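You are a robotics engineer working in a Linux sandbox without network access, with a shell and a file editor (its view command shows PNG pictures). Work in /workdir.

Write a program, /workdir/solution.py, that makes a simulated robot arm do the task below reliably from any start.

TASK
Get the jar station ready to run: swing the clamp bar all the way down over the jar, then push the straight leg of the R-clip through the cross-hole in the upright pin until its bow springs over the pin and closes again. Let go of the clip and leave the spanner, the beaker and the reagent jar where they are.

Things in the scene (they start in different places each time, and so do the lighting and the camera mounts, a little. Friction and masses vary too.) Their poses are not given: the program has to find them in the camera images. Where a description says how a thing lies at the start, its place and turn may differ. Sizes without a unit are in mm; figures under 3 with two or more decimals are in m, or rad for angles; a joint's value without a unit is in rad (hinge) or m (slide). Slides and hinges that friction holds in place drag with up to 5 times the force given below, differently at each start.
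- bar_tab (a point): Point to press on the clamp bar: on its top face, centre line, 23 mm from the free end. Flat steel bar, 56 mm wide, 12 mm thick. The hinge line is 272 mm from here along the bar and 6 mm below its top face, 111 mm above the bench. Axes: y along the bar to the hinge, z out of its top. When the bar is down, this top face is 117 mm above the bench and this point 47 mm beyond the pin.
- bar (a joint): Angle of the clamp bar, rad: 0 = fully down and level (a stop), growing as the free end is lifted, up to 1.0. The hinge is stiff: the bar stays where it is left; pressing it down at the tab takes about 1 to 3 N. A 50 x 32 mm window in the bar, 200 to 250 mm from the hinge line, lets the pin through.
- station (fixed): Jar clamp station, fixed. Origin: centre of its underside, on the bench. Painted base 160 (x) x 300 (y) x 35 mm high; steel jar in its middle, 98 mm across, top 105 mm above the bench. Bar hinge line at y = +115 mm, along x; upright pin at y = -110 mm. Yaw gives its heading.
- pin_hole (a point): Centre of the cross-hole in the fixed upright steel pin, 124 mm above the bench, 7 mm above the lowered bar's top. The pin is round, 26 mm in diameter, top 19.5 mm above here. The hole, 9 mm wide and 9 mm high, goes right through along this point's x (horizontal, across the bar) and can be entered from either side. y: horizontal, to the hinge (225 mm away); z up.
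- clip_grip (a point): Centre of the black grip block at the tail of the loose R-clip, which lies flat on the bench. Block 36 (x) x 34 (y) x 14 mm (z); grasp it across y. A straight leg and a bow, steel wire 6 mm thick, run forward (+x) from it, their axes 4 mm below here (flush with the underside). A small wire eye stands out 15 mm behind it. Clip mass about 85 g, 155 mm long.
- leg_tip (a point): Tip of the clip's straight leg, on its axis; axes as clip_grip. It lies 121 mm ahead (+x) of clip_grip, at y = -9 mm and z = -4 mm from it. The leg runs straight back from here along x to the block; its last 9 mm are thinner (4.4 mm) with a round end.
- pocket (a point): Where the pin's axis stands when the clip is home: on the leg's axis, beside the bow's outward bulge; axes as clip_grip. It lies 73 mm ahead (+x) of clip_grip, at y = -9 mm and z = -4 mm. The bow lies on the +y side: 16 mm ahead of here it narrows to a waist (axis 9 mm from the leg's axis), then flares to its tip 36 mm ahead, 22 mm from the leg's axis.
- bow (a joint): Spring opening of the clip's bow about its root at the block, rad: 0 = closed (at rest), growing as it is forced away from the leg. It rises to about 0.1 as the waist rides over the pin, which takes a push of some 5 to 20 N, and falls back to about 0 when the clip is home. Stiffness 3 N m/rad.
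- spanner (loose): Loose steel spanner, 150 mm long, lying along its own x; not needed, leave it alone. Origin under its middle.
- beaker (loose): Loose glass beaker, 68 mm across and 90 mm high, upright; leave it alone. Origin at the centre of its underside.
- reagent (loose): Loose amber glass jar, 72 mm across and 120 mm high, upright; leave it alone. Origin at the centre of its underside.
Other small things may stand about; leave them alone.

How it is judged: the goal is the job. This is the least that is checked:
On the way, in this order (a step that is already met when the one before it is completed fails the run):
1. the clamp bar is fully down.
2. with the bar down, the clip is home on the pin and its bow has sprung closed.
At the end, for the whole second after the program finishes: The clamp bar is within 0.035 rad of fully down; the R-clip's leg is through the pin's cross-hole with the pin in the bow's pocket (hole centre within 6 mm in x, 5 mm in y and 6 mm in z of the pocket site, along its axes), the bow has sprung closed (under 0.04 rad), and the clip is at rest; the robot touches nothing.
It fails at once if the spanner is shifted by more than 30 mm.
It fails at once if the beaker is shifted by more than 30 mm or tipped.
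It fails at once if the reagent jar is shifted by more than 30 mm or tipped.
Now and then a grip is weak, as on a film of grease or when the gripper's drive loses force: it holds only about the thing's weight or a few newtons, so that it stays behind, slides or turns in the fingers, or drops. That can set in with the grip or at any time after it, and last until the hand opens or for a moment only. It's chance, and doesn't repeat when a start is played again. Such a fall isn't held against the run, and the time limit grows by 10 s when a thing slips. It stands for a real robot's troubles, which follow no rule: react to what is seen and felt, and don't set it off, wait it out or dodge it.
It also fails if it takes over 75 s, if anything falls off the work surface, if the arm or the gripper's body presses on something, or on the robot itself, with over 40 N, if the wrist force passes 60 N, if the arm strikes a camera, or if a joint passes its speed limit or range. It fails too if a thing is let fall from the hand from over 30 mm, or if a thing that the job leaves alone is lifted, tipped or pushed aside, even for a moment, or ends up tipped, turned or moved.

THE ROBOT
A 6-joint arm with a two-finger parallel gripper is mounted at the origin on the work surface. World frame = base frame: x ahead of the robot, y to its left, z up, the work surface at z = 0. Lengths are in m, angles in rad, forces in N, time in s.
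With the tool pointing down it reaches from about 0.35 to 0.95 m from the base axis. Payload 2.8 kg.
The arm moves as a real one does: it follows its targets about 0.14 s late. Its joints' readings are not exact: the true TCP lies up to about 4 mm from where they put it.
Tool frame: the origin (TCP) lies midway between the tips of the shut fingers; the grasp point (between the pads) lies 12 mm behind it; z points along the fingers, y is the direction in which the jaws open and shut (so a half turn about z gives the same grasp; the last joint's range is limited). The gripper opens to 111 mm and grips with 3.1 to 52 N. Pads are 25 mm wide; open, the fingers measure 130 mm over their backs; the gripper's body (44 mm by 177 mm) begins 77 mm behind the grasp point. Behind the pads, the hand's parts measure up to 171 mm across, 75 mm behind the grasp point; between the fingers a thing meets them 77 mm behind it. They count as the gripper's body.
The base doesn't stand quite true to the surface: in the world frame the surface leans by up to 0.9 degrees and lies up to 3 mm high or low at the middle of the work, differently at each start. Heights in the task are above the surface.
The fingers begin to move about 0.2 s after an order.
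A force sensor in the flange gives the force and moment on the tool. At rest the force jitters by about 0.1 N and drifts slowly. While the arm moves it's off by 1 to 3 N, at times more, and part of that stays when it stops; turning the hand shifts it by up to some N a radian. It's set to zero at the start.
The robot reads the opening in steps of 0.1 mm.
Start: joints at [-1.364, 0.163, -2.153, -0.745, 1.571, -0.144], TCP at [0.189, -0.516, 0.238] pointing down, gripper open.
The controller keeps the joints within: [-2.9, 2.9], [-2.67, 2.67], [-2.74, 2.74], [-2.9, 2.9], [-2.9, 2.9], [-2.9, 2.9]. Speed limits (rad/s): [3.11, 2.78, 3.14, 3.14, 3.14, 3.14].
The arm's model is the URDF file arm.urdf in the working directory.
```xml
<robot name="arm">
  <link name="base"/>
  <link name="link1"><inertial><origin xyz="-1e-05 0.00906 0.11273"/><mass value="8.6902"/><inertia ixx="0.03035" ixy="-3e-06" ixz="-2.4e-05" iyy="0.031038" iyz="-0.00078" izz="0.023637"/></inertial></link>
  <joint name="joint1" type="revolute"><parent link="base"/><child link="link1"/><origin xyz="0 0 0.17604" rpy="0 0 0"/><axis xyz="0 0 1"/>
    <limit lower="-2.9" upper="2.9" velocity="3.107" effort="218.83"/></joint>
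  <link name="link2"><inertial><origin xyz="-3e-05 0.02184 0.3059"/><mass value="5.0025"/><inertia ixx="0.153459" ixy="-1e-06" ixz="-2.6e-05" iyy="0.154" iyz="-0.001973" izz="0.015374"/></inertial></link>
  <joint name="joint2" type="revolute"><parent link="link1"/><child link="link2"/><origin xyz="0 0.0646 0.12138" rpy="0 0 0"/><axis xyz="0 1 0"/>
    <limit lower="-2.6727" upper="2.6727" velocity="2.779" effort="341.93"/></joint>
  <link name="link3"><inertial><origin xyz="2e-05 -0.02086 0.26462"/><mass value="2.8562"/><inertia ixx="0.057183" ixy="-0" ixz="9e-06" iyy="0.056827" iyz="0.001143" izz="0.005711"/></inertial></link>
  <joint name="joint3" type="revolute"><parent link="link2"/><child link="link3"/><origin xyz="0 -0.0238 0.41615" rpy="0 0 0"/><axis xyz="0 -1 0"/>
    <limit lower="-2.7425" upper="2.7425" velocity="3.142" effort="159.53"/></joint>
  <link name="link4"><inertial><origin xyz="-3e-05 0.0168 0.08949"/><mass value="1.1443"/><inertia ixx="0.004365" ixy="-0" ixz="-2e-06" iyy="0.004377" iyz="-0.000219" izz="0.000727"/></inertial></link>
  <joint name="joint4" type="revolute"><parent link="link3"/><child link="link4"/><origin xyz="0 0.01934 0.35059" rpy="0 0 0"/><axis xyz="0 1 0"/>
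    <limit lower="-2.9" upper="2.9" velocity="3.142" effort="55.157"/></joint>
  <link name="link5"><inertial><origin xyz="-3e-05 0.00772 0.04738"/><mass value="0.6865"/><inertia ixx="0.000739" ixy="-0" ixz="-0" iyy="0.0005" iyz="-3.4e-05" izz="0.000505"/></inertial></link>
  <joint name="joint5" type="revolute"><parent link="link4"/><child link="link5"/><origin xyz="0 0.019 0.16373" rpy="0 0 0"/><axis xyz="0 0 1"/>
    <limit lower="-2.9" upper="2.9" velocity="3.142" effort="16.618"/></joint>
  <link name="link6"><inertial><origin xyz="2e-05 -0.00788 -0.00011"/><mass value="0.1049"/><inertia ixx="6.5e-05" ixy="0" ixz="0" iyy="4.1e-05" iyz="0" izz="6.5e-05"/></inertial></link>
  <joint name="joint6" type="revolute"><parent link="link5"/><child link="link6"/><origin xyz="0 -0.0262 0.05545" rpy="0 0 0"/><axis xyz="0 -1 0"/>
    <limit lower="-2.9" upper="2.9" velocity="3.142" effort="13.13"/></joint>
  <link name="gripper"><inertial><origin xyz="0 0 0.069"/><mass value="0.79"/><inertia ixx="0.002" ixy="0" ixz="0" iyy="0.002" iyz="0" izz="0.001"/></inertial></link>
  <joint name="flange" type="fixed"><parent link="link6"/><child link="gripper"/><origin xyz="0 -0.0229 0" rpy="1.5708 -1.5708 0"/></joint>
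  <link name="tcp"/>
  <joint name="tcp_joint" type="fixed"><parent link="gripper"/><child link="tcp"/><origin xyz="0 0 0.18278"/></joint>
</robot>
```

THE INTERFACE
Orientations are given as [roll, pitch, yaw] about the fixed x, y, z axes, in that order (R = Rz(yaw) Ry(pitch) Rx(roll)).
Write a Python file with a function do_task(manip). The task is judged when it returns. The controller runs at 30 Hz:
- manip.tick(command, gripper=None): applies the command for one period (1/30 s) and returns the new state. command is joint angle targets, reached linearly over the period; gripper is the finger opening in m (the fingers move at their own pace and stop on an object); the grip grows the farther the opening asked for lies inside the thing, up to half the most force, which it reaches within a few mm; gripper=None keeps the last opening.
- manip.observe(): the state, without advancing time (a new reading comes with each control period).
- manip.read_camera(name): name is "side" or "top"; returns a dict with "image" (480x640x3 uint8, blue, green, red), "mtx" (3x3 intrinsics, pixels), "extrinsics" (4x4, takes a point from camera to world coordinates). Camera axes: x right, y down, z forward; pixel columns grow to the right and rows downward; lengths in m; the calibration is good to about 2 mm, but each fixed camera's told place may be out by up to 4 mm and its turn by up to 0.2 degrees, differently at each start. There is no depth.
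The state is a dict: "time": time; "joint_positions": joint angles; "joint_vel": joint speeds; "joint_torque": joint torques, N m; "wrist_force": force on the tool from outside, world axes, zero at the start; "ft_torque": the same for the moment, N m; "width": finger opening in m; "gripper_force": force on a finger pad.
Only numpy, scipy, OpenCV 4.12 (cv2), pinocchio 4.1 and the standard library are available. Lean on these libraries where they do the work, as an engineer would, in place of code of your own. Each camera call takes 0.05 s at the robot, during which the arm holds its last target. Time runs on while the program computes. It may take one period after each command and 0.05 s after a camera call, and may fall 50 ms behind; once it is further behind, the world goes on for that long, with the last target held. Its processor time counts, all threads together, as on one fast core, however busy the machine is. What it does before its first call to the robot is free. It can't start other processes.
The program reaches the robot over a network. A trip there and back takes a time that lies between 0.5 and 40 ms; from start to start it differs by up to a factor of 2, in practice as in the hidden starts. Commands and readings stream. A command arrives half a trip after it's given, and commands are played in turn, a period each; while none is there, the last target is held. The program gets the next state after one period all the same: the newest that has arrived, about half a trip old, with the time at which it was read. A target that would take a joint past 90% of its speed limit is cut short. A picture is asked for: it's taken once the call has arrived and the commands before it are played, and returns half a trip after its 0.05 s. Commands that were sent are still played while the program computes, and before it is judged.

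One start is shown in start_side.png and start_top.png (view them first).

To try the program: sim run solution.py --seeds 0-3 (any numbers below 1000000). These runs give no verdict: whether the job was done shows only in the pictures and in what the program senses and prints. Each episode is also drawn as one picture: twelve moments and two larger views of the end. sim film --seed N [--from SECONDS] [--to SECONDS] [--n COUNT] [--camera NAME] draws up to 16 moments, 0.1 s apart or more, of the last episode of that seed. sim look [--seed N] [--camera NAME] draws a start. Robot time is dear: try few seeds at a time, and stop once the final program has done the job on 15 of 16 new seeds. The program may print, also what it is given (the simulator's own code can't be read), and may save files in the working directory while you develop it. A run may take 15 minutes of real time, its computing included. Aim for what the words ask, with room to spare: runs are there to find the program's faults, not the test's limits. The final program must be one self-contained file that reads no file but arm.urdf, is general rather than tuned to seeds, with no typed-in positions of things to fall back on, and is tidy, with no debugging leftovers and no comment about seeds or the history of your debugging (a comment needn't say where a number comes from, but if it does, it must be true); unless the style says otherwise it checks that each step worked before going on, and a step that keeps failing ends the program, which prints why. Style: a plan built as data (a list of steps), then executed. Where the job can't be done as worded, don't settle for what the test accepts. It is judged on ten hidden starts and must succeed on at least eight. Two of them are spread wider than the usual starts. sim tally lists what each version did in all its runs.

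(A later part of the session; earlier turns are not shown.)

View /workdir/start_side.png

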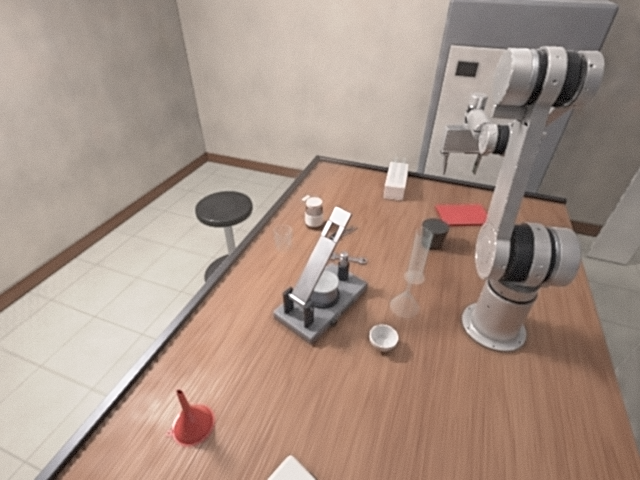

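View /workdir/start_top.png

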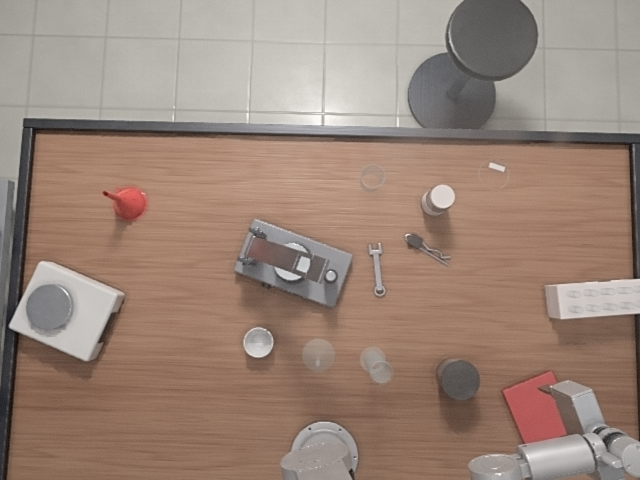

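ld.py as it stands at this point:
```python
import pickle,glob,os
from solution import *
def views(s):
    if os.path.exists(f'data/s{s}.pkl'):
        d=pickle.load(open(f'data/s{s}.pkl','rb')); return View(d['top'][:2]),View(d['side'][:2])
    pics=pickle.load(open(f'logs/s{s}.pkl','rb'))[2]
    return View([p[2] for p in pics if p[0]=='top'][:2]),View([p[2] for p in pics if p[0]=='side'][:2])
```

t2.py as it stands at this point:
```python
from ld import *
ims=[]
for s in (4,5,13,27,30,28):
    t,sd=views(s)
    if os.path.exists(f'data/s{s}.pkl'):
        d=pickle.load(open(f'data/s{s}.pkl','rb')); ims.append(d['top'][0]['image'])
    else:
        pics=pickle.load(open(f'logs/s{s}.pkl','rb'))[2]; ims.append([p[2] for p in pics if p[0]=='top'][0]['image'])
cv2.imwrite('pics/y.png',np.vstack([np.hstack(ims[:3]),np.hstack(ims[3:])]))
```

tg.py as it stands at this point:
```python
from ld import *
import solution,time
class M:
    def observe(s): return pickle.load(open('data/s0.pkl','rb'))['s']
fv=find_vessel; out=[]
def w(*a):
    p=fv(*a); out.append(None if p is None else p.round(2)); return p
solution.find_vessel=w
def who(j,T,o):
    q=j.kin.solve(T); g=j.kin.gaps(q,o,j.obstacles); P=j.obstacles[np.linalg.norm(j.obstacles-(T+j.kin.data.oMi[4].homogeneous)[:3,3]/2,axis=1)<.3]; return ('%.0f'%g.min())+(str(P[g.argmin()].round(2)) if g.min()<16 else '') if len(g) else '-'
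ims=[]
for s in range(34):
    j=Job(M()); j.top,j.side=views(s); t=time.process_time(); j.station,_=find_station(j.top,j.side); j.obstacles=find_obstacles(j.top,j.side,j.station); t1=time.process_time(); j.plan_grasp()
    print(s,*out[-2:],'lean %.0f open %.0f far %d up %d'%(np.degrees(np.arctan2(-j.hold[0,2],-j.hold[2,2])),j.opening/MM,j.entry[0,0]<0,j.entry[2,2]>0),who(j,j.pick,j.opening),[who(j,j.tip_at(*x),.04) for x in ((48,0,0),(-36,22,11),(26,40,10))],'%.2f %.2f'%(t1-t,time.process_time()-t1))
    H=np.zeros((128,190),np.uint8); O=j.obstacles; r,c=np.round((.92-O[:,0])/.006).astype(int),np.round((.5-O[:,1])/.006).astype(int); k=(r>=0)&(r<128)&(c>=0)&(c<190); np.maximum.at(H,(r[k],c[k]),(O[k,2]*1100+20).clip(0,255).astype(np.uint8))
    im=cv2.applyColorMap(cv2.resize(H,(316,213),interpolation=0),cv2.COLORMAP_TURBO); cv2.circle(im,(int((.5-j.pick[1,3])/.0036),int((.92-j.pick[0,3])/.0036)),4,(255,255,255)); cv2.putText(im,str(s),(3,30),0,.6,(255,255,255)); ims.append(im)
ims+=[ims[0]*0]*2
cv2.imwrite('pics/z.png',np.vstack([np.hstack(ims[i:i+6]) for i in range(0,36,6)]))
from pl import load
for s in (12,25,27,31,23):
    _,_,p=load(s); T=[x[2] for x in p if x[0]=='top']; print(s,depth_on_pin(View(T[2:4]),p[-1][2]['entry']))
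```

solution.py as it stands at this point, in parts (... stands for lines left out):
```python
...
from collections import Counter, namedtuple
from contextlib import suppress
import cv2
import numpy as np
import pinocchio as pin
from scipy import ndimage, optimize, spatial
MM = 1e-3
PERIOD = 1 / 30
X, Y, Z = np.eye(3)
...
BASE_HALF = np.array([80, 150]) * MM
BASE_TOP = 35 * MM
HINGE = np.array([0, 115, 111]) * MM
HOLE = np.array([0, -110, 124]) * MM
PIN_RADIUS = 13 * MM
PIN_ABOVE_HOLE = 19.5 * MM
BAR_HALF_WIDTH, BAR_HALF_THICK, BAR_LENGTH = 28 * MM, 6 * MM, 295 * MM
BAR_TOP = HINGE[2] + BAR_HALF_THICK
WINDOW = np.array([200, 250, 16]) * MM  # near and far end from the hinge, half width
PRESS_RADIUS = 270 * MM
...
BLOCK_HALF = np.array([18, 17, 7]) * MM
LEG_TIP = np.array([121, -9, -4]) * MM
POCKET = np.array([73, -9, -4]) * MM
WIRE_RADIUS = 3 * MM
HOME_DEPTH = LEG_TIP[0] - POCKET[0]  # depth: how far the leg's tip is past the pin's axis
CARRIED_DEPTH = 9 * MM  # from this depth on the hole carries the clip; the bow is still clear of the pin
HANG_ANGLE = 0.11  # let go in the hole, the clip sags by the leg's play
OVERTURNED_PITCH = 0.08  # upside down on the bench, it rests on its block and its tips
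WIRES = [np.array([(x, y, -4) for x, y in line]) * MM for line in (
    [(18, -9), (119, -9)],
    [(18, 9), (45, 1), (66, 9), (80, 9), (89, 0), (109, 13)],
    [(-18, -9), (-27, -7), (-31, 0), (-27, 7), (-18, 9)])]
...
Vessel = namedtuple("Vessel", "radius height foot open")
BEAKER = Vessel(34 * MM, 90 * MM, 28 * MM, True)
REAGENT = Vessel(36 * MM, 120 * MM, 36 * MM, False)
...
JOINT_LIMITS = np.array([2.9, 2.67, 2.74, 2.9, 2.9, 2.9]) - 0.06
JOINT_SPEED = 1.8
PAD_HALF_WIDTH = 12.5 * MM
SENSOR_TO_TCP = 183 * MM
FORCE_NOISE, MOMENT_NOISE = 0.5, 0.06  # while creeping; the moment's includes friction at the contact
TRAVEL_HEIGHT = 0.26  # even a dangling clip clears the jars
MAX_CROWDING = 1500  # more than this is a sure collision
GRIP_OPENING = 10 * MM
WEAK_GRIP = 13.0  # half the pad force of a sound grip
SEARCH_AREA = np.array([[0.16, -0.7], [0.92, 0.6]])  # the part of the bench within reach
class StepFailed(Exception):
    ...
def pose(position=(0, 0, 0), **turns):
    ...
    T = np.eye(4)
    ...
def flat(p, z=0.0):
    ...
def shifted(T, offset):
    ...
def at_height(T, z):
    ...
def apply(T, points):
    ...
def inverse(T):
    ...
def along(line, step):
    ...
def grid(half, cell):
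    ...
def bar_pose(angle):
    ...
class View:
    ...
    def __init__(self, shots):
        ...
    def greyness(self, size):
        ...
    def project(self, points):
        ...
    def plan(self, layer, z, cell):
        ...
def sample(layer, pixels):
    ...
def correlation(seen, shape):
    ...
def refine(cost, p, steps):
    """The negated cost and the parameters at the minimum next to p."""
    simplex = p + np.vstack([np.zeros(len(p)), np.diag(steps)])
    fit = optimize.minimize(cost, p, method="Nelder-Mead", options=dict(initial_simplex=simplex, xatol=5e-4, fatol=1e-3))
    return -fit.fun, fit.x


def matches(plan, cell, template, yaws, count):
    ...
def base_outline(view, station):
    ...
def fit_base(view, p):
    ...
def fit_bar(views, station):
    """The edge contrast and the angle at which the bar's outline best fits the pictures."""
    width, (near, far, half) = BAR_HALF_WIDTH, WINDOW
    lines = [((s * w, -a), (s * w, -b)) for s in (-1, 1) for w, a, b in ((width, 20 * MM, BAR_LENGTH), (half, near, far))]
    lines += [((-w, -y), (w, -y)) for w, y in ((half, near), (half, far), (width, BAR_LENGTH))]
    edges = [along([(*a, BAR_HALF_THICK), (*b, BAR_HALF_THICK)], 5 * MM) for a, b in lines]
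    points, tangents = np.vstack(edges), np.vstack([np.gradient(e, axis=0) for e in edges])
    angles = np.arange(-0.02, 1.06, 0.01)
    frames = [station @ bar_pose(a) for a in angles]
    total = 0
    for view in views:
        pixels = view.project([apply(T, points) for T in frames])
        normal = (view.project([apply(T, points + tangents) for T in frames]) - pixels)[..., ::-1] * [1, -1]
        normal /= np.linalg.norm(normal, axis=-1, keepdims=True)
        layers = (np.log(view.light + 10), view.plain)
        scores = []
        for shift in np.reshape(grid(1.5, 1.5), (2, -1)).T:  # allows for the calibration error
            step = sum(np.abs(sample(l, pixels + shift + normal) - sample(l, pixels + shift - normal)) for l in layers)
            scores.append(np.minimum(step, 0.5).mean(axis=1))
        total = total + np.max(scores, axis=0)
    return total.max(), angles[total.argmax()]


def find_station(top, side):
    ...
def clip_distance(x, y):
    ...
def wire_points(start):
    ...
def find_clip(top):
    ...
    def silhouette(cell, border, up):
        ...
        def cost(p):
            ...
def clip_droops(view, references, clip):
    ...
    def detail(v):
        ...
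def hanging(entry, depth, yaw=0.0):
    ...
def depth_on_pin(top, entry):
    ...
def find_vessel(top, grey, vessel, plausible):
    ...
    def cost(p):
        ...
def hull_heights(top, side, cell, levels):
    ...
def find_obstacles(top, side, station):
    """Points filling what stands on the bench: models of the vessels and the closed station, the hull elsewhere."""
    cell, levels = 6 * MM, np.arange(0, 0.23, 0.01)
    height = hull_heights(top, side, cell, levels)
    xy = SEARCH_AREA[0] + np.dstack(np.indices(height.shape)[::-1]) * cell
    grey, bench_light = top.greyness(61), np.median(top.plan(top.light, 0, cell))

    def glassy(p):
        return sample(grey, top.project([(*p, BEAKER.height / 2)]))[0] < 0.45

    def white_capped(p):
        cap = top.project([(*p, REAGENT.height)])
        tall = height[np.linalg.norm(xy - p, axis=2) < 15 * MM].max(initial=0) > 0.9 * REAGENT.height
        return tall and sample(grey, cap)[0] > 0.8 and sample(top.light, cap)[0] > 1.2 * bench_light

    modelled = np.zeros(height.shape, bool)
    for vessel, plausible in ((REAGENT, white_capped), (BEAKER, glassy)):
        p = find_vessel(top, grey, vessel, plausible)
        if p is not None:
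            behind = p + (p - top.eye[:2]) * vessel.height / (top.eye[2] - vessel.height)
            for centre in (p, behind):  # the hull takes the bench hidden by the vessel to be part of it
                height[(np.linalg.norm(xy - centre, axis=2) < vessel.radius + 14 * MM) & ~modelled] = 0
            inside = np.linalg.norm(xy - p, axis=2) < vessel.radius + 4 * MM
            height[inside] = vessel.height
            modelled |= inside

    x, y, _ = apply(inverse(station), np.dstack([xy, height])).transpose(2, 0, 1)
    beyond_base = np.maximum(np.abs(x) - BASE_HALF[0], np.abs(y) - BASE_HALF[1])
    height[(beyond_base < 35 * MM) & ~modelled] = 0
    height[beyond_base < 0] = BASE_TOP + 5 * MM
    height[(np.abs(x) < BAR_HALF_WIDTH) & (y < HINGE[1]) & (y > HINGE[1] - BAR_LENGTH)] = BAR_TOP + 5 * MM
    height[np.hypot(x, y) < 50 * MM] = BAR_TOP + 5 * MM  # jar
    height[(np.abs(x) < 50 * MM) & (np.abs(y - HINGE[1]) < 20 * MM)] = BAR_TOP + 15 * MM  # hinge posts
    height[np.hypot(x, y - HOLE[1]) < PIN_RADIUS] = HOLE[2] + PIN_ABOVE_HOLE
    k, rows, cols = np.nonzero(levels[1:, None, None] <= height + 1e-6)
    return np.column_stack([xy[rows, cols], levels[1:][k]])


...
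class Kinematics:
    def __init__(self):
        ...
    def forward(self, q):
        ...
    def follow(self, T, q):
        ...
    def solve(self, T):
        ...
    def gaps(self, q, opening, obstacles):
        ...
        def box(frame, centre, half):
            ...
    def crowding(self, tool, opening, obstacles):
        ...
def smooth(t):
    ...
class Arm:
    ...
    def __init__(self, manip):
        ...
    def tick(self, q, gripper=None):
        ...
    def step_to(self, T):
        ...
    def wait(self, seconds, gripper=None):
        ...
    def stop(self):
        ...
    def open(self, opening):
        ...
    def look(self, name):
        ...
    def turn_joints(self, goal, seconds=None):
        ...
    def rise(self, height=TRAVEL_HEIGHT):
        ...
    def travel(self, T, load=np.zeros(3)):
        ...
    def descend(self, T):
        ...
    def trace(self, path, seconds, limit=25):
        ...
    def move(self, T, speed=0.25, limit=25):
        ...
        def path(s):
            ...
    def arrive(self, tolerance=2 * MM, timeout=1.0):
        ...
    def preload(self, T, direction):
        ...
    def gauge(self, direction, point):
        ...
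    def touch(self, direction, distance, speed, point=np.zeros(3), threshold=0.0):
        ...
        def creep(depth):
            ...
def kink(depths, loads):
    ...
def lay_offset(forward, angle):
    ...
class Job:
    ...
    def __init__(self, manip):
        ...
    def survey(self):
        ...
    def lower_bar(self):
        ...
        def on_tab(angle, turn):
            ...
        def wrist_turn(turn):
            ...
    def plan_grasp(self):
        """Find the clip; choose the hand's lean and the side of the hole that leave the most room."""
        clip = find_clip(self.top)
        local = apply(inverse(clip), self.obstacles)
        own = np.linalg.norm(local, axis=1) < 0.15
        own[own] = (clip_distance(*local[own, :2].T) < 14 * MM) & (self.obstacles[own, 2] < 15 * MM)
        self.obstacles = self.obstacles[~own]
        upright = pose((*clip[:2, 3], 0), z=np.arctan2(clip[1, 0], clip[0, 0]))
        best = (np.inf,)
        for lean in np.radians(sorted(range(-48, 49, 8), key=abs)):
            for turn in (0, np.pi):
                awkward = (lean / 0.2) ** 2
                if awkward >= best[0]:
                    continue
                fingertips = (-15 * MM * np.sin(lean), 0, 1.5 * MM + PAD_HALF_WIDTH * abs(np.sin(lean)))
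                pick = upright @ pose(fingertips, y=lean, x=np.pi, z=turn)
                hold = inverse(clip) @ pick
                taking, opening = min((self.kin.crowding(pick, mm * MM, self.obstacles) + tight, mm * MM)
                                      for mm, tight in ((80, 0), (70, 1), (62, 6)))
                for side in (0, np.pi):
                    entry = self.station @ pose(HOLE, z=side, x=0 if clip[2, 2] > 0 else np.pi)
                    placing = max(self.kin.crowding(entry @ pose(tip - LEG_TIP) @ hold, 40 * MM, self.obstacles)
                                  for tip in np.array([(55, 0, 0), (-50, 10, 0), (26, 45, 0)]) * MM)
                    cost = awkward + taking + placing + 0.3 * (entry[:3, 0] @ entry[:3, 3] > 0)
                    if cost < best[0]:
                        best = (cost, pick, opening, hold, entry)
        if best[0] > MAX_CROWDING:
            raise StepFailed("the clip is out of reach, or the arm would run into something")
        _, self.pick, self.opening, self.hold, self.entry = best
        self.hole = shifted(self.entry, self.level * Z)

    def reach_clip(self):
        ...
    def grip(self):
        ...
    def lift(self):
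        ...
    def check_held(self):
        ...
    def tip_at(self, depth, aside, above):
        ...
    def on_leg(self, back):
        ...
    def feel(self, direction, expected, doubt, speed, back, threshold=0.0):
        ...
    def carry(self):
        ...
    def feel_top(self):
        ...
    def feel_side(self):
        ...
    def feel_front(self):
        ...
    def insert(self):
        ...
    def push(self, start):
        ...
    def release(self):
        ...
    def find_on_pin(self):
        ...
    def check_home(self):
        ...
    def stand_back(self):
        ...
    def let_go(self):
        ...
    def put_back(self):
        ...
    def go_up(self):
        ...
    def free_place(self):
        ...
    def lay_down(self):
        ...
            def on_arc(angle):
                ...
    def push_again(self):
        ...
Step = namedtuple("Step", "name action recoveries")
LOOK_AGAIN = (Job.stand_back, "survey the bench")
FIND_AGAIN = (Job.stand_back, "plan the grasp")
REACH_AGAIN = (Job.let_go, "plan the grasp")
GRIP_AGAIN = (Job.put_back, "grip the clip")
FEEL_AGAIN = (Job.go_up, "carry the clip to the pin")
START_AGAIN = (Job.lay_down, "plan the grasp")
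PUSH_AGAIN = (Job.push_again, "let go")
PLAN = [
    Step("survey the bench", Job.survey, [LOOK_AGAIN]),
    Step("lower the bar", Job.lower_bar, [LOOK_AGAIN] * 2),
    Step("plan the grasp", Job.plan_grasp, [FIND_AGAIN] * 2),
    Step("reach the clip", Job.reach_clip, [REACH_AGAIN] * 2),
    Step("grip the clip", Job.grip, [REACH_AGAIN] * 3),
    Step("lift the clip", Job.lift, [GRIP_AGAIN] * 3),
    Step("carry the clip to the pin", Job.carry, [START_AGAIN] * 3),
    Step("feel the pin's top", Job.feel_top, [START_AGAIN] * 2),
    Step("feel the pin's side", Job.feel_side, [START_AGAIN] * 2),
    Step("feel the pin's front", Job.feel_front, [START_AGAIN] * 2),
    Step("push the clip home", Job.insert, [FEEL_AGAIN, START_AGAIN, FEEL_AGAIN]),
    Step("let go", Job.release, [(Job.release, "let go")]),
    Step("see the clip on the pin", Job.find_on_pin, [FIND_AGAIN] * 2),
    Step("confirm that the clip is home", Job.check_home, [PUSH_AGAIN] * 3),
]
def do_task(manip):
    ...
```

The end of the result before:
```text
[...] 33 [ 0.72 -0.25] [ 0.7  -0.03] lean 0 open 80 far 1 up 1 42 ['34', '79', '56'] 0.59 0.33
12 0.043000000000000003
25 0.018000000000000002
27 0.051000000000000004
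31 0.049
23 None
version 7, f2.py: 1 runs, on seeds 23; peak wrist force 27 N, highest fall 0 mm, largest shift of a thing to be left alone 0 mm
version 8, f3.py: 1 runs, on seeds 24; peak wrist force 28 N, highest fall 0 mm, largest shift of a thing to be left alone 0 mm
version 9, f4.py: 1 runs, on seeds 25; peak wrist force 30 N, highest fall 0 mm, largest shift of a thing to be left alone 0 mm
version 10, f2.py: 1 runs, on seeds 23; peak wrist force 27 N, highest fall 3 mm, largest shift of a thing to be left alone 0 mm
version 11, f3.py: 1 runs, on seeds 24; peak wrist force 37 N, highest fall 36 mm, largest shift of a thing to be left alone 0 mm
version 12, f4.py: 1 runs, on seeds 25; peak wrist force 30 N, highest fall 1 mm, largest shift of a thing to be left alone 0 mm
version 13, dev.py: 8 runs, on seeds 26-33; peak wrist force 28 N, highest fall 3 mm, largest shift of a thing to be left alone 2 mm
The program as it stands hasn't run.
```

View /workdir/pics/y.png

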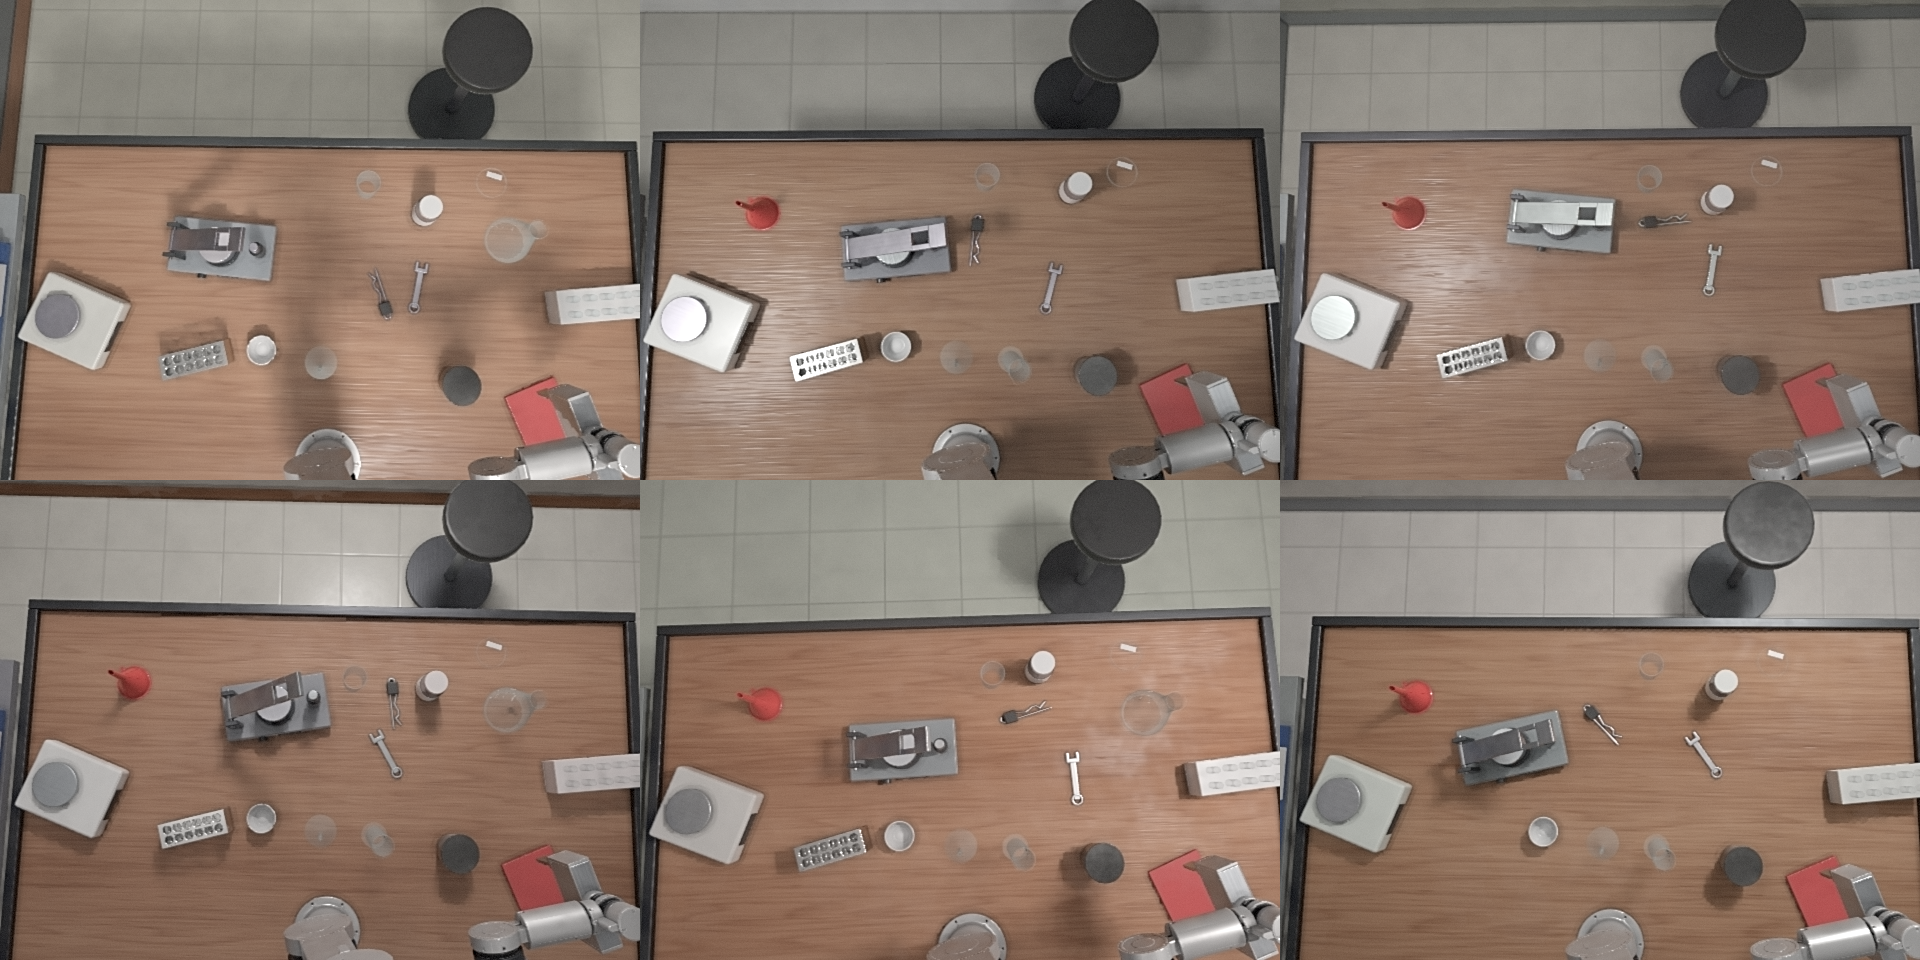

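```bash
cd /workdir && cat > t2.py <<'E'
from ld import *
import solution
ims=[]
for s in range(34):
    t,sd=views(s); grey=t.greyness(61); bl=np.median(t.plan(t.light,0,.006)); sb=np.median(sd.plan(sd.light,0,.006))
    def cap(p):
        c=t.project([(*p,.12)]); return sample(grey,c)[0]>.8 and sample(t.light,c)[0]>1.2*bl
    p=find_vessel(t,grey,REAGENT,lambda p:cap(p) and p[0]>.55 and p[1]<-.15 and p[1]>-.38)
    r=[]
    for q in (p,(.31,.18)):
        px=sd.project([(*q,z) for z in (.02,.05,.08,.115)]); r.append(((sample(sd.light,px)/sb).round(1),sample(sd.tint,px).round(1)))
    print(s,p.round(2),*r[0],'|',*r[1])
    if s<34:
        u,v=sd.project([(*p,.06)])[0].astype(int); im=np.pad(sd.light,60)[v+20:v+100,u+30:u+90]; ims.append(cv2.resize(im,None,fx=2,fy=2))
ims+=[ims[0]*0]*2
cv2.imwrite('pics/y.png',np.vstack([np.hstack(ims[i:i+12]) for i in (0,12,24)]))
E
python3 t2.py
```

View /workdir/pics/y.png

```text
0 [ 0.69 -0.27] [1.6 0.8 1.3 1.6] [0.1 0.2 0.1 0. ] | [1.7 1.7 1.7 1. ] [0.  0.  0.  0.5]
1 [ 0.65 -0.28] [1.5 1.2 0.8 1.8] [0.1 0.2 0.3 0.1] | [2.  1.8 1.8 1.1] [0.  0.  0.1 0.5]
2 [ 0.69 -0.29] [1.4 0.8 1.4 1.7] [0.1 0.3 0.1 0. ] | [1.7 1.6 1.3 1.1] [0.  0.  0.3 0.5]
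3 [ 0.73 -0.27] [1.5 1.2 1.  1.6] [0.  0.1 0.2 0. ] | [1.6 1.5 1.2 1.1] [0.  0.  0.2 0.4]
4 [ 0.7  -0.27] [1.4 1.1 1.2 1.7] [0.1 0.2 0.2 0. ] | [1.6 1.2 1.3 0.8] [0.  0.1 0.1 0.4]
5 [ 0.74 -0.31] [1.5 1.1 1.3 1.6] [0.1 0.2 0.1 0. ] | [1.7 1.7 1.7 1.1] [0.  0.  0.1 0.4]
6 [ 0.68 -0.27] [1.1 0.8 0.8 1.7] [0.2 0.3 0.3 0.1] | [1.9 1.5 1.5 1.1] [0.1 0.1 0.1 0.5]
7 [ 0.73 -0.28] [1.1 1.1 0.9 1.6] [0.2 0.1 0.2 0. ] | [1.3 1.1 1.3 1. ] [0.  0.1 0.1 0.4]
8 [ 0.71 -0.25] [1.1 1.1 1.1 1.5] [0.  0.  0.1 0. ] | [1.4 1.1 1.  1. ] [0.  0.1 0.1 0.4]
9 [ 0.68 -0.27] [1.5 0.9 1.5 1.5] [0.1 0.3 0.1 0.1] | [1.6 1.6 1.1 1.1] [0.  0.  0.3 0.5]
10 [ 0.7  -0.22] [1.5 1.1 1.3 1.7] [0.1 0.1 0.1 0.1] | [1.8 1.7 1.6 1.1] [0.1 0.1 0.2 0.5]
11 [ 0.74 -0.27] [1.3 1.1 1.  1.5] [0.2 0.2 0.3 0. ] | [1.1 1.  1.  1. ] [0.1 0.1 0.3 0.5]
12 [ 0.71 -0.29] [0.9 0.9 0.8 2.1] [0.2 0.2 0.2 0.1] | [1.1 1.1 1.1 1. ] [0.1 0.1 0.2 0.4]
13 [ 0.71 -0.31] [1.4 1.  1.2 1.7] [0.1 0.2 0.1 0. ] | [1.7 1.7 1.7 1.1] [0.  0.  0.1 0.4]
14 [ 0.72 -0.32] [1.  1.  0.8 2.2] [0.2 0.2 0.2 0.1] | [1.1 1.  1.2 1. ] [0.1 0.1 0.2 0.4]
15 [ 0.69 -0.27] [0.9 0.6 0.8 1.7] [0.2 0.2 0.2 0. ] | [1.1 1.1 1.2 1. ] [0.1 0.  0.2 0.4]
16 [ 0.73 -0.26] [0.8 0.9 0.7 1.6] [0.3 0.2 0.2 0. ] | [1.4 0.9 1.  1.1] [0.  0.1 0.1 0.4]
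17 [ 0.67 -0.28] [1.6 1.7 0.9 1.7] [0.1 0.1 0.2 0. ] | [1.8 1.7 1.8 1.1] [0.  0.  0.  0.4]
18 [ 0.68 -0.3 ] [1.1 0.8 1.  1.8] [0.2 0.3 0.2 0. ] | [1.7 1.5 1.1 1.1] [0.  0.1 0.4 0.4]
19 [ 0.68 -0.24] [0.8 0.7 0.6 1.5] [0.3 0.2 0.2 0. ] | [1.2 0.9 1.1 1.3] [0.  0.1 0.1 0.2]
20 [ 0.71 -0.3 ] [1.  1.2 0.9 1.7] [0.2 0.2 0.2 0. ] | [1.3 1.  1.3 1. ] [0.  0.  0.1 0.4]
21 [ 0.72 -0.25] [1.2 0.9 0.9 1.7] [0.2 0.2 0.2 0.1] | [1.4 1.2 1.3 1.1] [0.1 0.1 0.2 0.5]
22 [ 0.7  -0.23] [1.3 1.4 1.8 1.7] [0.1 0.1 0.  0. ] | [1.5 1.4 1.4 1. ] [0.1 0.1 0.2 0.4]
23 [ 0.73 -0.24] [0.9 0.6 0.7 1.5] [0.2 0.3 0.3 0. ] | [1.2 1.1 1.3 1.1] [0.1 0.1 0.1 0.4]
24 [ 0.66 -0.27] [1.5 1.5 0.8 1.7] [0.1 0.1 0.2 0. ] | [1.7 1.6 1.6 1. ] [0.  0.  0.1 0.5]
25 [ 0.72 -0.3 ] [0.9 0.7 0.9 1.5] [0.2 0.3 0.2 0. ] | [1.2 1.  1.1 1. ] [0.1 0.1 0.2 0.4]
26 [ 0.71 -0.27] [1.2 0.9 0.9 1.7] [0.1 0.2 0.2 0. ] | [1.6 1.5 1.4 1.1] [0.  0.  0.2 0.4]
27 [ 0.69 -0.29] [0.9 1.  1.  1.5] [0.2 0.2 0.2 0. ] | [1.  1.  1.2 1. ] [0.1 0.1 0.2 0.4]
28 [ 0.72 -0.31] [0.9 0.8 0.9 1.5] [0.2 0.2 0.2 0. ] | [1.1 1.  1.2 1. ] [0.1 0.1 0.2 0.4]
29 [ 0.67 -0.24] [1.4 0.9 1.1 1.8] [0.2 0.3 0.2 0.1] | [1.5 1.5 1.1 1.1] [0.1 0.1 0.3 0.5]
30 [ 0.76 -0.21] [0.9 0.9 0.7 1.6] [0.2 0.2 0.2 0. ] | [1.  1.  1.2 1. ] [0.1 0.1 0.2 0.5]
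31 [ 0.7  -0.24] [1.4 1.2 0.8 1.7] [0.1 0.1 0.2 0. ] | [1.2 1.2 1.1 1. ] [0.1 0.1 0.2 0.4]
32 [ 0.7  -0.26] [1.5 1.5 0.8 1.6] [0.1 0.1 0.3 0. ] | [1.6 1.6 1.5 1.1] [0.  0.  0.1 0.5]
33 [ 0.72 -0.25] [1.4 0.7 1.3 1.6] [0.1 0.3 0.1 0. ] | [1.6 1.5 1.5 1. ] [0.  0.  0.2 0.5]
[ WARN:0@3.982] global loadsave.cpp:1063 imwrite_ Unsupported depth image for selected encoder is fallbacked to CV_8U.
```

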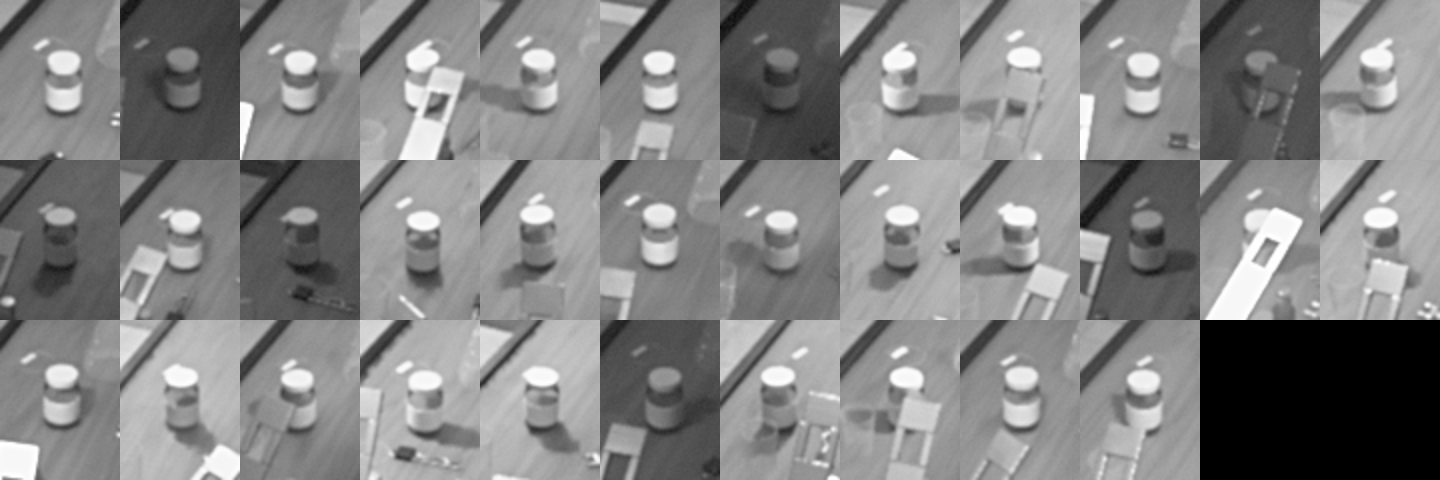

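```bash
cd /workdir && python3 - <<'E'
s=open('solution.py').read()
old=s[s.index("    def white_capped(p):"):s.index("    modelled = np.zeros")]
new='''    def white_capped(p):
        cap = [(*p, REAGENT.height)]
        untinted = all(sample(view.tint, view.project(cap))[0] < 0.15 for view in (top, side))
        return untinted and sample(top.light, top.project(cap))[0] > 1.2 * bench_light

'''
s=s.replace(old,new)
s=s.replace('''    simplex = p + np.vstack([np.zeros(len(p)), np.diag(steps)])
    fit = optimize.minimize(cost, p, method="Nelder-Mead", options=dict(initial_simplex=simplex, xatol=5e-4, fatol=1e-3))
''','''    options = dict(initial_simplex=p + np.vstack([np.zeros(len(p)), np.diag(steps)]), xatol=5e-4, fatol=1e-3)
    fit = optimize.minimize(cost, p, method="Nelder-Mead", options=options)
''')
s=s.replace('''    lines = [((s * w, -a), (s * w, -b)) for s in (-1, 1) for w, a, b in ((width, 20 * MM, BAR_LENGTH), (half, near, far))]
''','''    lines = [((s * w, -a), (s * w, -b)) for w, a, b in ((width, 20 * MM, BAR_LENGTH), (half, near, far))
             for s in (-1, 1)]
''')
open('solution.py','w').write(s)
E
awk 'length>120' solution.py; python3 tg.py | cut -c1-110
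```

```text
0 [ 0.69 -0.27] [ 0.8  -0.12] lean 0 open 80 far 1 up 1 35 ['33', '114', '56'] 0.86 0.62
1 [ 0.65 -0.28] [ 0.76 -0.07] lean -8 open 80 far 1 up 1 20 ['32', '87', '54'] 0.81 0.86
2 [ 0.69 -0.29] [ 0.78 -0.08] lean -0 open 80 far 1 up 1 55 ['33', '112', '56'] 0.79 0.63
3 [ 0.73 -0.27] [ 0.74 -0.04] lean -0 open 80 far 1 up 1 23 ['32', '43', '44'] 0.77 0.65
4 [ 0.7  -0.27] [ 0.77 -0.1 ] lean -0 open 80 far 1 up 1 21 ['32', '113', '56'] 0.82 0.51
5 [ 0.74 -0.31] [ 0.77 -0.07] lean -8 open 80 far 1 up 1 20 ['31', '80', '55'] 0.71 0.65
6 [ 0.68 -0.27] [ 0.81 -0.1 ] lean 16 open 80 far 0 up 1 23 ['40', '72', '45'] 0.98 1.05
7 [ 0.73 -0.28] [ 0.74 -0.13] lean -0 open 80 far 1 up 1 58 ['32', '114', '56'] 0.51 0.31
8 [ 0.71 -0.25] [ 0.73 -0.05] lean 16 open 80 far 0 up 1 14[ 0.55 -0.02  0.12] ['36', '105', '46'] 0.50 1.66
9 [ 0.68 -0.27] [ 0.81 -0.1 ] lean -0 open 80 far 1 up 1 10[ 0.28 -0.15  0.22] ['32', '114', '56'] 0.89 1.62
10 [ 0.7  -0.22] [ 0.78 -0.08] lean 40 open 80 far 0 up 1 10[ 0.28 -0.14  0.22] ['33', '87', '44'] 0.78 1.75
11 [ 0.74 -0.27] [ 0.74 -0.11] lean -0 open 80 far 1 up 1 55 ['32', '114', '56'] 0.67 0.76
12 [ 0.71 -0.29] [ 0.78 -0.1 ] lean -16 open 80 far 0 up 1 9[ 0.27 -0.15  0.22] ['29', '28', '32'] 1.02 1.87
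13 [ 0.71 -0.31] [ 0.77 -0.12] lean 40 open 70 far 1 up 1 0[ 0.75 -0.15  0.09] ['33', '54', '52'] 0.91 2.58
14 [ 0.72 -0.32] [ 0.76 -0.04] lean 24 open 80 far 1 up 1 17 ['37', '112', '61'] 1.04 1.01
15 [ 0.69 -0.27] [ 0.71 -0.07] lean -8 open 80 far 1 up 1 15[ 0.27 -0.14  0.22] ['31', '105', '55'] 0.75 0.74
16 [ 0.73 -0.26] [ 0.8  -0.09] lean 0 open 70 far 1 up 1 0[ 0.47 -0.33  0.01] ['33', '114', '56'] 0.89 1.82
17 [ 0.67 -0.28] [ 0.77 -0.12] lean -16 open 80 far 1 up 1 49 ['30', '115', '55'] 0.86 1.04
18 [ 0.68 -0.3 ] [ 0.75 -0.13] lean 0 open 80 far 0 up 1 56 ['32', '98', '42'] 0.76 0.70
19 [ 0.68 -0.24] [ 0.76 -0.1 ] lean -0 open 80 far 1 up 1 47 ['32', '113', '55'] 0.87 0.63
20 [ 0.71 -0.3 ] [ 0.73 -0.06] lean 0 open 80 far 1 up 1 44 ['32', '54', '56'] 0.90 0.65
21 [ 0.72 -0.25] [ 0.79 -0.11] lean 24 open 80 far 1 up 1 21 ['40', '98', '64'] 0.96 1.50
22 [ 0.7  -0.23] [ 0.72 -0.07] lean 16 open 80 far 1 up 1 27 ['36', '43', '50'] 0.86 1.29
23 [0.27 0.41] [ 0.74 -0.08] lean -8 open 80 far 1 up 1 21 ['36', '104', '59'] 0.93 0.94
24 [ 0.66 -0.27] [ 0.74 -0.04] lean 0 open 80 far 1 up 1 19 ['33', '113', '56'] 0.92 0.71
25 [ 0.72 -0.3 ] [ 0.75 -0.08] lean 0 open 80 far 1 up 1 45 ['32', '81', '56'] 0.82 0.65
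26 [ 0.71 -0.27] [ 0.74 -0.08] lean -0 open 80 far 1 up 1 60 ['32', '44', '56'] 0.80 0.44
27 [ 0.69 -0.29] [ 0.71 -0.07] lean 48 open 62 far 1 up 1 0[ 0.66 -0.27  0.08] ['30', '64', '46'] 0.51 1.95
28 [ 0.72 -0.31] [ 0.77 -0.11] lean -40 open 70 far 1 up 1 4[0.6  0.15 0.09] ['32', '114', '56'] 0.92 2.23
29 [ 0.67 -0.24] [ 0.72 -0.09] lean -40 open 80 far 1 up 1 22 ['32', '114', '56'] 0.91 2.24
30 [ 0.76 -0.21] [ 0.74 -0.08] lean 24 open 80 far 0 up 1 10[ 0.71 -0.11  0.09] ['37', '72', '48'] 0.96 1.79
31 [ 0.7  -0.24] [ 0.76 -0.13] lean -0 open 80 far 1 up 1 63 ['32', '114', '56'] 0.59 0.52
32 [ 0.7  -0.26] [ 0.78 -0.06] lean 0 open 80 far 1 up 1 49 ['32', '112', '56'] 0.50 0.40
33 [ 0.72 -0.25] [ 0.7  -0.03] lean 0 open 80 far 1 up 1 42 ['34', '79', '56'] 0.55 0.36
12 0.043000000000000003
25 0.018000000000000002
27 0.051000000000000004
31 0.049
23 None
```

```bash
cd /workdir && cat > t2.py <<'E'
from ld import *
class M:
    def observe(s): return pickle.load(open('data/s0.pkl','rb'))['s']
for s in (13,27,28,30):
    j=Job(M()); j.top,j.side=views(s); j.station,_=find_station(j.top,j.side); j.obstacles=find_obstacles(j.top,j.side,j.station); j.plan_grasp()
    clip=find_clip(j.top); upright = pose((*clip[:2, 3], 0), z=np.arctan2(clip[1, 0], clip[0, 0])); print(s,clip[:2,3].round(3),clip[:2,0].round(2))
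    for l in range(-64,65,8):
        lean=np.radians(l); r=[]
        for turn in (0,np.pi):
            pick=upright@pose((-15 * MM * np.sin(lean), 0, 1.5 * MM + PAD_HALF_WIDTH * abs(np.sin(lean))),y=lean,x=np.pi,z=turn)
            q=j.kin.solve(pick)
            if q is None: r.append(None); continue
            hold=inverse(clip)@pick
            pl=[max(j.kin.crowding(j.station@pose(HOLE,z=side)@pose(tip-LEG_TIP)@hold,.04,j.obstacles) for tip in np.array([(55, 0, 0), (-50, 10, 0), (26, 45, 0)]) * MM) for side in (0,np.pi)]
            g=j.kin.gaps(q,.062,j.obstacles)
            r.append('gap %.0f n0 %d cost %.0f place %.0f %.0f'%(g.min(),(g<.01).sum(),j.kin.crowding(pick,.062,j.obstacles),*pl))
        print('  ',l,r)
E
python3 t2.py
```

```text
13 [ 0.656 -0.124] [ 0.09 -1.  ]
   -64 ['gap 0 n0 1009 cost 4287 place inf inf', 'gap 0 n0 1009 cost 4287 place inf inf']
   -56 ['gap 0 n0 695 cost 2901 place inf inf', 'gap 0 n0 695 cost 2901 place inf inf']
   -48 ['gap 0 n0 374 cost 1549 place inf inf', 'gap 0 n0 374 cost 1549 place inf inf']
   -40 ['gap 0 n0 147 cost 718 place inf inf', 'gap 0 n0 147 cost 718 place inf inf']
   -32 ['gap 0 n0 23 cost 259 place 715 inf', 'gap 0 n0 23 cost 259 place inf 17']
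   -24 ['gap 2 n0 0 cost 78 place 269 inf', 'gap 2 n0 0 cost 78 place inf 4']
   -16 ['gap 0 n0 1 cost 100 place 1 inf', 'gap 0 n0 1 cost 100 place inf 0']
   -8 ['gap 0 n0 3 cost 125 place 0 inf', 'gap 0 n0 3 cost 125 place inf 0']
   0 ['gap 0 n0 12 cost 151 place 0 inf', 'gap 0 n0 12 cost 151 place inf 0']
   8 ['gap 0 n0 6 cost 146 place 0 inf', 'gap 0 n0 6 cost 146 place inf 0']
   16 ['gap 0 n0 2 cost 126 place 0 inf', 'gap 0 n0 2 cost 126 place inf 0']
   24 ['gap 0 n0 1 cost 108 place 0 inf', 'gap 0 n0 1 cost 108 place inf 0']
   32 ['gap 0 n0 1 cost 93 place 0 inf', 'gap 0 n0 1 cost 93 place inf 0']
   40 ['gap 0 n0 0 cost 75 place 0 inf', 'gap 0 n0 0 cost 75 place inf 0']
   48 ['gap 0 n0 2 cost 132 place 0 inf', 'gap 0 n0 2 cost 132 place inf 0']
   56 ['gap 0 n0 86 cost 558 place 1 inf', 'gap 0 n0 86 cost 558 place inf 2']
   64 ['gap 0 n0 262 cost 1355 place 15 inf', 'gap 0 n0 262 cost 1355 place inf 320']
27 [ 0.693 -0.184] [-0.99 -0.11]
   -64 [None, None]
   -56 [None, 'gap 0 n0 1 cost 142 place inf inf']
   -48 [None, 'gap 0 n0 4 cost 156 place inf inf']
   -40 ['gap 0 n0 8 cost 181 place inf inf', 'gap 0 n0 8 cost 181 place inf inf']
   -32 ['gap 0 n0 10 cost 235 place inf inf', 'gap 0 n0 10 cost 235 place inf 18']
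   -24 ['gap 0 n0 26 cost 332 place inf inf', 'gap 0 n0 26 cost 332 place inf 5']
   -16 ['gap 0 n0 49 cost 442 place 1 inf', 'gap 0 n0 49 cost 442 place inf 0']
   -8 ['gap 0 n0 75 cost 566 place 0 inf', 'gap 0 n0 75 cost 566 place inf 0']
   0 ['gap 0 n0 121 cost 704 place 0 inf', 'gap 0 n0 121 cost 704 place inf 0']
   8 ['gap 0 n0 117 cost 722 place 0 inf', 'gap 0 n0 117 cost 722 place inf 0']
   16 ['gap 0 n0 103 cost 642 place 0 inf', 'gap 0 n0 103 cost 642 place inf 0']
   24 ['gap 0 n0 76 cost 514 place 0 inf', 'gap 0 n0 76 cost 514 place inf 0']
   32 ['gap 0 n0 42 cost 376 place 0 inf', 'gap 0 n0 42 cost 376 place inf 0']
   40 ['gap 0 n0 17 cost 241 place 0 inf', 'gap 0 n0 17 cost 241 place inf 0']
   48 ['gap 0 n0 4 cost 146 place 0 inf', 'gap 0 n0 4 cost 146 place inf 0']
   56 ['gap 0 n0 6 cost 145 place 1 inf', 'gap 0 n0 6 cost 145 place inf 3']
   64 ['gap 0 n0 44 cost 240 place 13 inf', 'gap 0 n0 44 cost 240 place inf 347']
28 [0.643 0.061] [-0.71 -0.7 ]
   -64 ['gap 0 n0 7 cost 143 place inf inf', 'gap 0 n0 7 cost 143 place inf inf']
   -56 ['gap 2 n0 0 cost 72 place inf inf', 'gap 2 n0 0 cost 72 place inf inf']
   -48 ['gap 12 n0 0 cost 10 place inf inf', 'gap 12 n0 0 cost 10 place inf inf']
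   -40 ['gap 4 n0 0 cost 40 place inf inf', 'gap 4 n0 0 cost 40 place inf 12']
   -32 ['gap 0 n0 1 cost 112 place inf inf', 'gap 0 n0 1 cost 112 place inf 2']
   -24 ['gap 0 n0 12 cost 183 place inf inf', 'gap 0 n0 12 cost 183 place inf 0']
   -16 ['gap 0 n0 28 cost 251 place inf inf', 'gap 0 n0 28 cost 251 place inf 0']
   -8 ['gap 0 n0 42 cost 300 place inf inf', 'gap 0 n0 42 cost 300 place inf 0']
   0 ['gap 0 n0 44 cost 315 place 0 inf', 'gap 0 n0 44 cost 315 place inf 0']
   8 ['gap 0 n0 22 cost 259 place 0 inf', 'gap 0 n0 22 cost 259 place inf 0']
   16 ['gap 0 n0 8 cost 176 place 0 inf', 'gap 0 n0 8 cost 176 place inf 0']
   24 ['gap 0 n0 1 cost 117 place 0 inf', 'gap 0 n0 1 cost 117 place inf 0']
   32 ['gap 0 n0 3 cost 194 place 0 inf', 'gap 0 n0 3 cost 194 place inf 12']
   40 ['gap 0 n0 77 cost 587 place 0 inf', 'gap 0 n0 77 cost 587 place inf 48']
   48 ['gap 0 n0 191 cost 1163 place 0 inf', 'gap 0 n0 191 cost 1163 place inf 75']
   56 ['gap 0 n0 175 cost 957 place 1 inf', 'gap 0 n0 175 cost 957 place inf 238']
   64 ['gap 2 n0 0 cost 82 place 15 inf', 'gap 2 n0 0 cost 82 place inf 327']
30 [ 0.625 -0.132] [ 0.29 -0.96]
   -64 ['gap 0 n0 969 cost 4072 place inf inf', 'gap 0 n0 969 cost 4072 place inf inf']
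   -56 ['gap 0 n0 392 cost 1756 place inf inf', 'gap 0 n0 392 cost 1756 place inf inf']
   -48 ['gap 0 n0 100 cost 647 place inf inf', 'gap 0 n0 100 cost 647 place inf 12']
   -40 ['gap 0 n0 1 cost 111 place inf inf', 'gap 0 n0 1 cost 111 place inf 2']
   -32 ['gap 0 n0 2 cost 96 place inf inf', 'gap 0 n0 2 cost 96 place inf 0']
   -24 ['gap 0 n0 2 cost 103 place inf inf', 'gap 0 n0 2 cost 103 place inf 0']
   -16 ['gap 0 n0 2 cost 109 place inf inf', 'gap 0 n0 2 cost 109 place inf 0']
   -8 ['gap 0 n0 4 cost 109 place inf inf', 'gap 0 n0 4 cost 109 place inf 0']
   0 ['gap 0 n0 2 cost 100 place inf inf', 'gap 0 n0 2 cost 100 place inf 0']
   8 ['gap 2 n0 0 cost 66 place 0 inf', 'gap 2 n0 0 cost 66 place inf 0']
   16 ['gap 4 n0 0 cost 34 place 0 inf', 'gap 4 n0 0 cost 34 place inf 0']
   24 ['gap 10 n0 0 cost 12 place 0 inf', 'gap 10 n0 0 cost 12 place inf 254']
   32 ['gap 0 n0 5 cost 134 place 0 inf', 'gap 0 n0 5 cost 134 place inf 1202']
   40 ['gap 0 n0 49 cost 367 place 0 inf', 'gap 0 n0 49 cost 367 place inf 2352']
   48 ['gap 0 n0 141 cost 765 place 0 inf', 'gap 0 n0 141 cost 765 place inf 3257']
   56 ['gap 0 n0 220 cost 1118 place 1 inf', 'gap 0 n0 220 cost 1118 place inf 3478']
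   64 ['gap 0 n0 234 cost 1227 place 12 inf', 'gap 0 n0 234 cost 1227 place inf inf']
```

```bash
cd /workdir && python3 - <<'E'
s=open('solution.py').read()
old=s[s.index("        best = (np.inf,)\n"):s.index("        if best[0] > MAX_CROWDING:")]
new='''        grasps = [((lean / 0.2) ** 2 + 8 * bool(slide), lean, slide, turn) for lean in np.radians(np.arange(-48, 49, 8))
                  for slide in {0, 7 * MM * np.sign(lean)} for turn in (0, np.pi)]
        best = (np.inf,)
        for awkward, lean, slide, turn in sorted(grasps):
            if awkward >= best[0]:
                break
            fingertips = (slide - 15 * MM * np.sin(lean), 0, 1.5 * MM + PAD_HALF_WIDTH * abs(np.sin(lean)))
            pick = upright @ pose(fingertips, y=lean, x=np.pi, z=turn)
            taking, opening = min((self.kin.crowding(pick, mm * MM, self.obstacles) + tight, mm * MM)
                                  for mm, tight in ((80, 0), (70, 1), (62, 6)))
            if awkward + taking >= best[0]:
                continue
            hold = inverse(clip) @ pick
            for side in (0, np.pi):
                entry = self.station @ pose(HOLE, z=side, x=0 if clip[2, 2] > 0 else np.pi)
                placing = max(self.kin.crowding(entry @ pose(tip - LEG_TIP) @ hold, 40 * MM, self.obstacles)
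                              for tip in np.array([(55, 0, 0), (-50, 10, 0), (26, 45, 0)]) * MM)
                cost = awkward + taking + placing + 0.3 * (entry[:3, 0] @ entry[:3, 3] > 0)
                if cost < best[0]:
                    best = (cost, pick, opening, hold, entry)
'''
s=s.replace(old,new)
s=s.replace('''"""Find the clip; choose the hand's lean and the side of the hole that leave the most room."""''','''"""Find the clip; choose the hand's lean and place on the block, and the side of the hole, for the most room."""''')
open('solution.py','w').write(s)
E
awk 'length>120' solution.py; sed -i "s/print(s,\*out\[-2:\],/print(s,'x %.0f'%(j.hold[0,3]*1e3),/" tg.py; python3 tg.py | cut -c1-110
```

```text
0 x 0 lean 0 open 80 far 1 up 1 35 ['33', '114', '56'] 0.89 0.88
1 x 2 lean -8 open 80 far 1 up 1 20 ['32', '87', '54'] 0.82 0.78
2 x -0 lean -0 open 80 far 1 up 1 55 ['33', '112', '56'] 0.86 0.68
3 x 0 lean -0 open 80 far 1 up 1 23 ['32', '43', '44'] 0.50 0.42
4 x 0 lean -0 open 80 far 1 up 1 21 ['32', '113', '56'] 0.58 0.74
5 x 2 lean -8 open 80 far 1 up 1 20 ['31', '80', '55'] 0.94 0.76
6 x -4 lean 16 open 80 far 0 up 1 23 ['40', '72', '45'] 0.68 0.53
7 x 0 lean -0 open 80 far 1 up 1 58 ['32', '114', '56'] 0.69 0.42
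8 x -4 lean 16 open 80 far 0 up 1 14[ 0.55 -0.02  0.12] ['36', '105', '46'] 0.68 1.29
9 x 0 lean -0 open 80 far 1 up 1 10[ 0.28 -0.15  0.22] ['32', '114', '56'] 0.91 1.17
10 x -10 lean 40 open 80 far 0 up 1 10[ 0.28 -0.14  0.22] ['33', '87', '44'] 0.81 1.68
11 x 0 lean -0 open 80 far 1 up 1 55 ['32', '114', '56'] 0.47 0.35
12 x 4 lean -16 open 80 far 0 up 1 9[ 0.27 -0.15  0.22] ['29', '28', '32'] 0.46 0.87
13 x -3 lean 40 open 80 far 1 up 1 4[ 0.75 -0.15  0.09] ['28', '52', '52'] 0.55 2.07
14 x -6 lean 24 open 80 far 1 up 1 17 ['37', '112', '61'] 0.89 1.12
15 x 2 lean -8 open 80 far 1 up 1 15[ 0.27 -0.14  0.22] ['31', '105', '55'] 0.85 0.74
16 x 0 lean 0 open 70 far 1 up 1 0[ 0.47 -0.33  0.01] ['33', '114', '56'] 0.87 0.78
17 x 4 lean -16 open 80 far 1 up 1 49 ['30', '115', '55'] 0.84 0.72
18 x 0 lean 0 open 80 far 0 up 1 56 ['32', '98', '42'] 0.49 0.33
19 x 0 lean -0 open 80 far 1 up 1 47 ['32', '113', '55'] 0.90 0.53
20 x 0 lean 0 open 80 far 1 up 1 44 ['32', '54', '56'] 0.85 0.64
21 x -6 lean 24 open 80 far 1 up 1 21 ['40', '98', '64'] 0.89 0.92
22 x -4 lean 16 open 80 far 1 up 1 27 ['36', '43', '50'] 0.77 0.75
23 x 2 lean -8 open 80 far 1 up 1 21 ['36', '104', '59'] 0.66 1.07
24 x 0 lean 0 open 80 far 1 up 1 19 ['33', '113', '56'] 0.90 0.63
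25 x 0 lean 0 open 80 far 1 up 1 45 ['32', '81', '56'] 0.72 0.48
26 x 0 lean -0 open 80 far 1 up 1 60 ['32', '44', '56'] 0.46 0.36
27 x -4 lean 48 open 62 far 1 up 1 3[ 0.66 -0.27  0.09] ['25', '69', '44'] 0.42 2.58
28 x 3 lean -40 open 70 far 1 up 1 9[0.6  0.15 0.09] ['38', '120', '62'] 0.69 1.77
29 x 1 lean -32 open 80 far 1 up 1 12[ 0.28 -0.1   0.22] ['37', '120', '61'] 0.45 1.56
30 x -6 lean 24 open 80 far 0 up 1 10[ 0.71 -0.11  0.09] ['37', '72', '48'] 0.59 1.23
31 x -0 lean -0 open 80 far 1 up 1 63 ['32', '114', '56'] 0.80 0.60
32 x 0 lean 0 open 80 far 1 up 1 49 ['32', '112', '56'] 0.94 0.65
33 x -0 lean 0 open 80 far 1 up 1 42 ['34', '79', '56'] 1.00 0.44
12 0.043000000000000003
25 0.018000000000000002
27 0.051000000000000004
31 0.049
23 None
```

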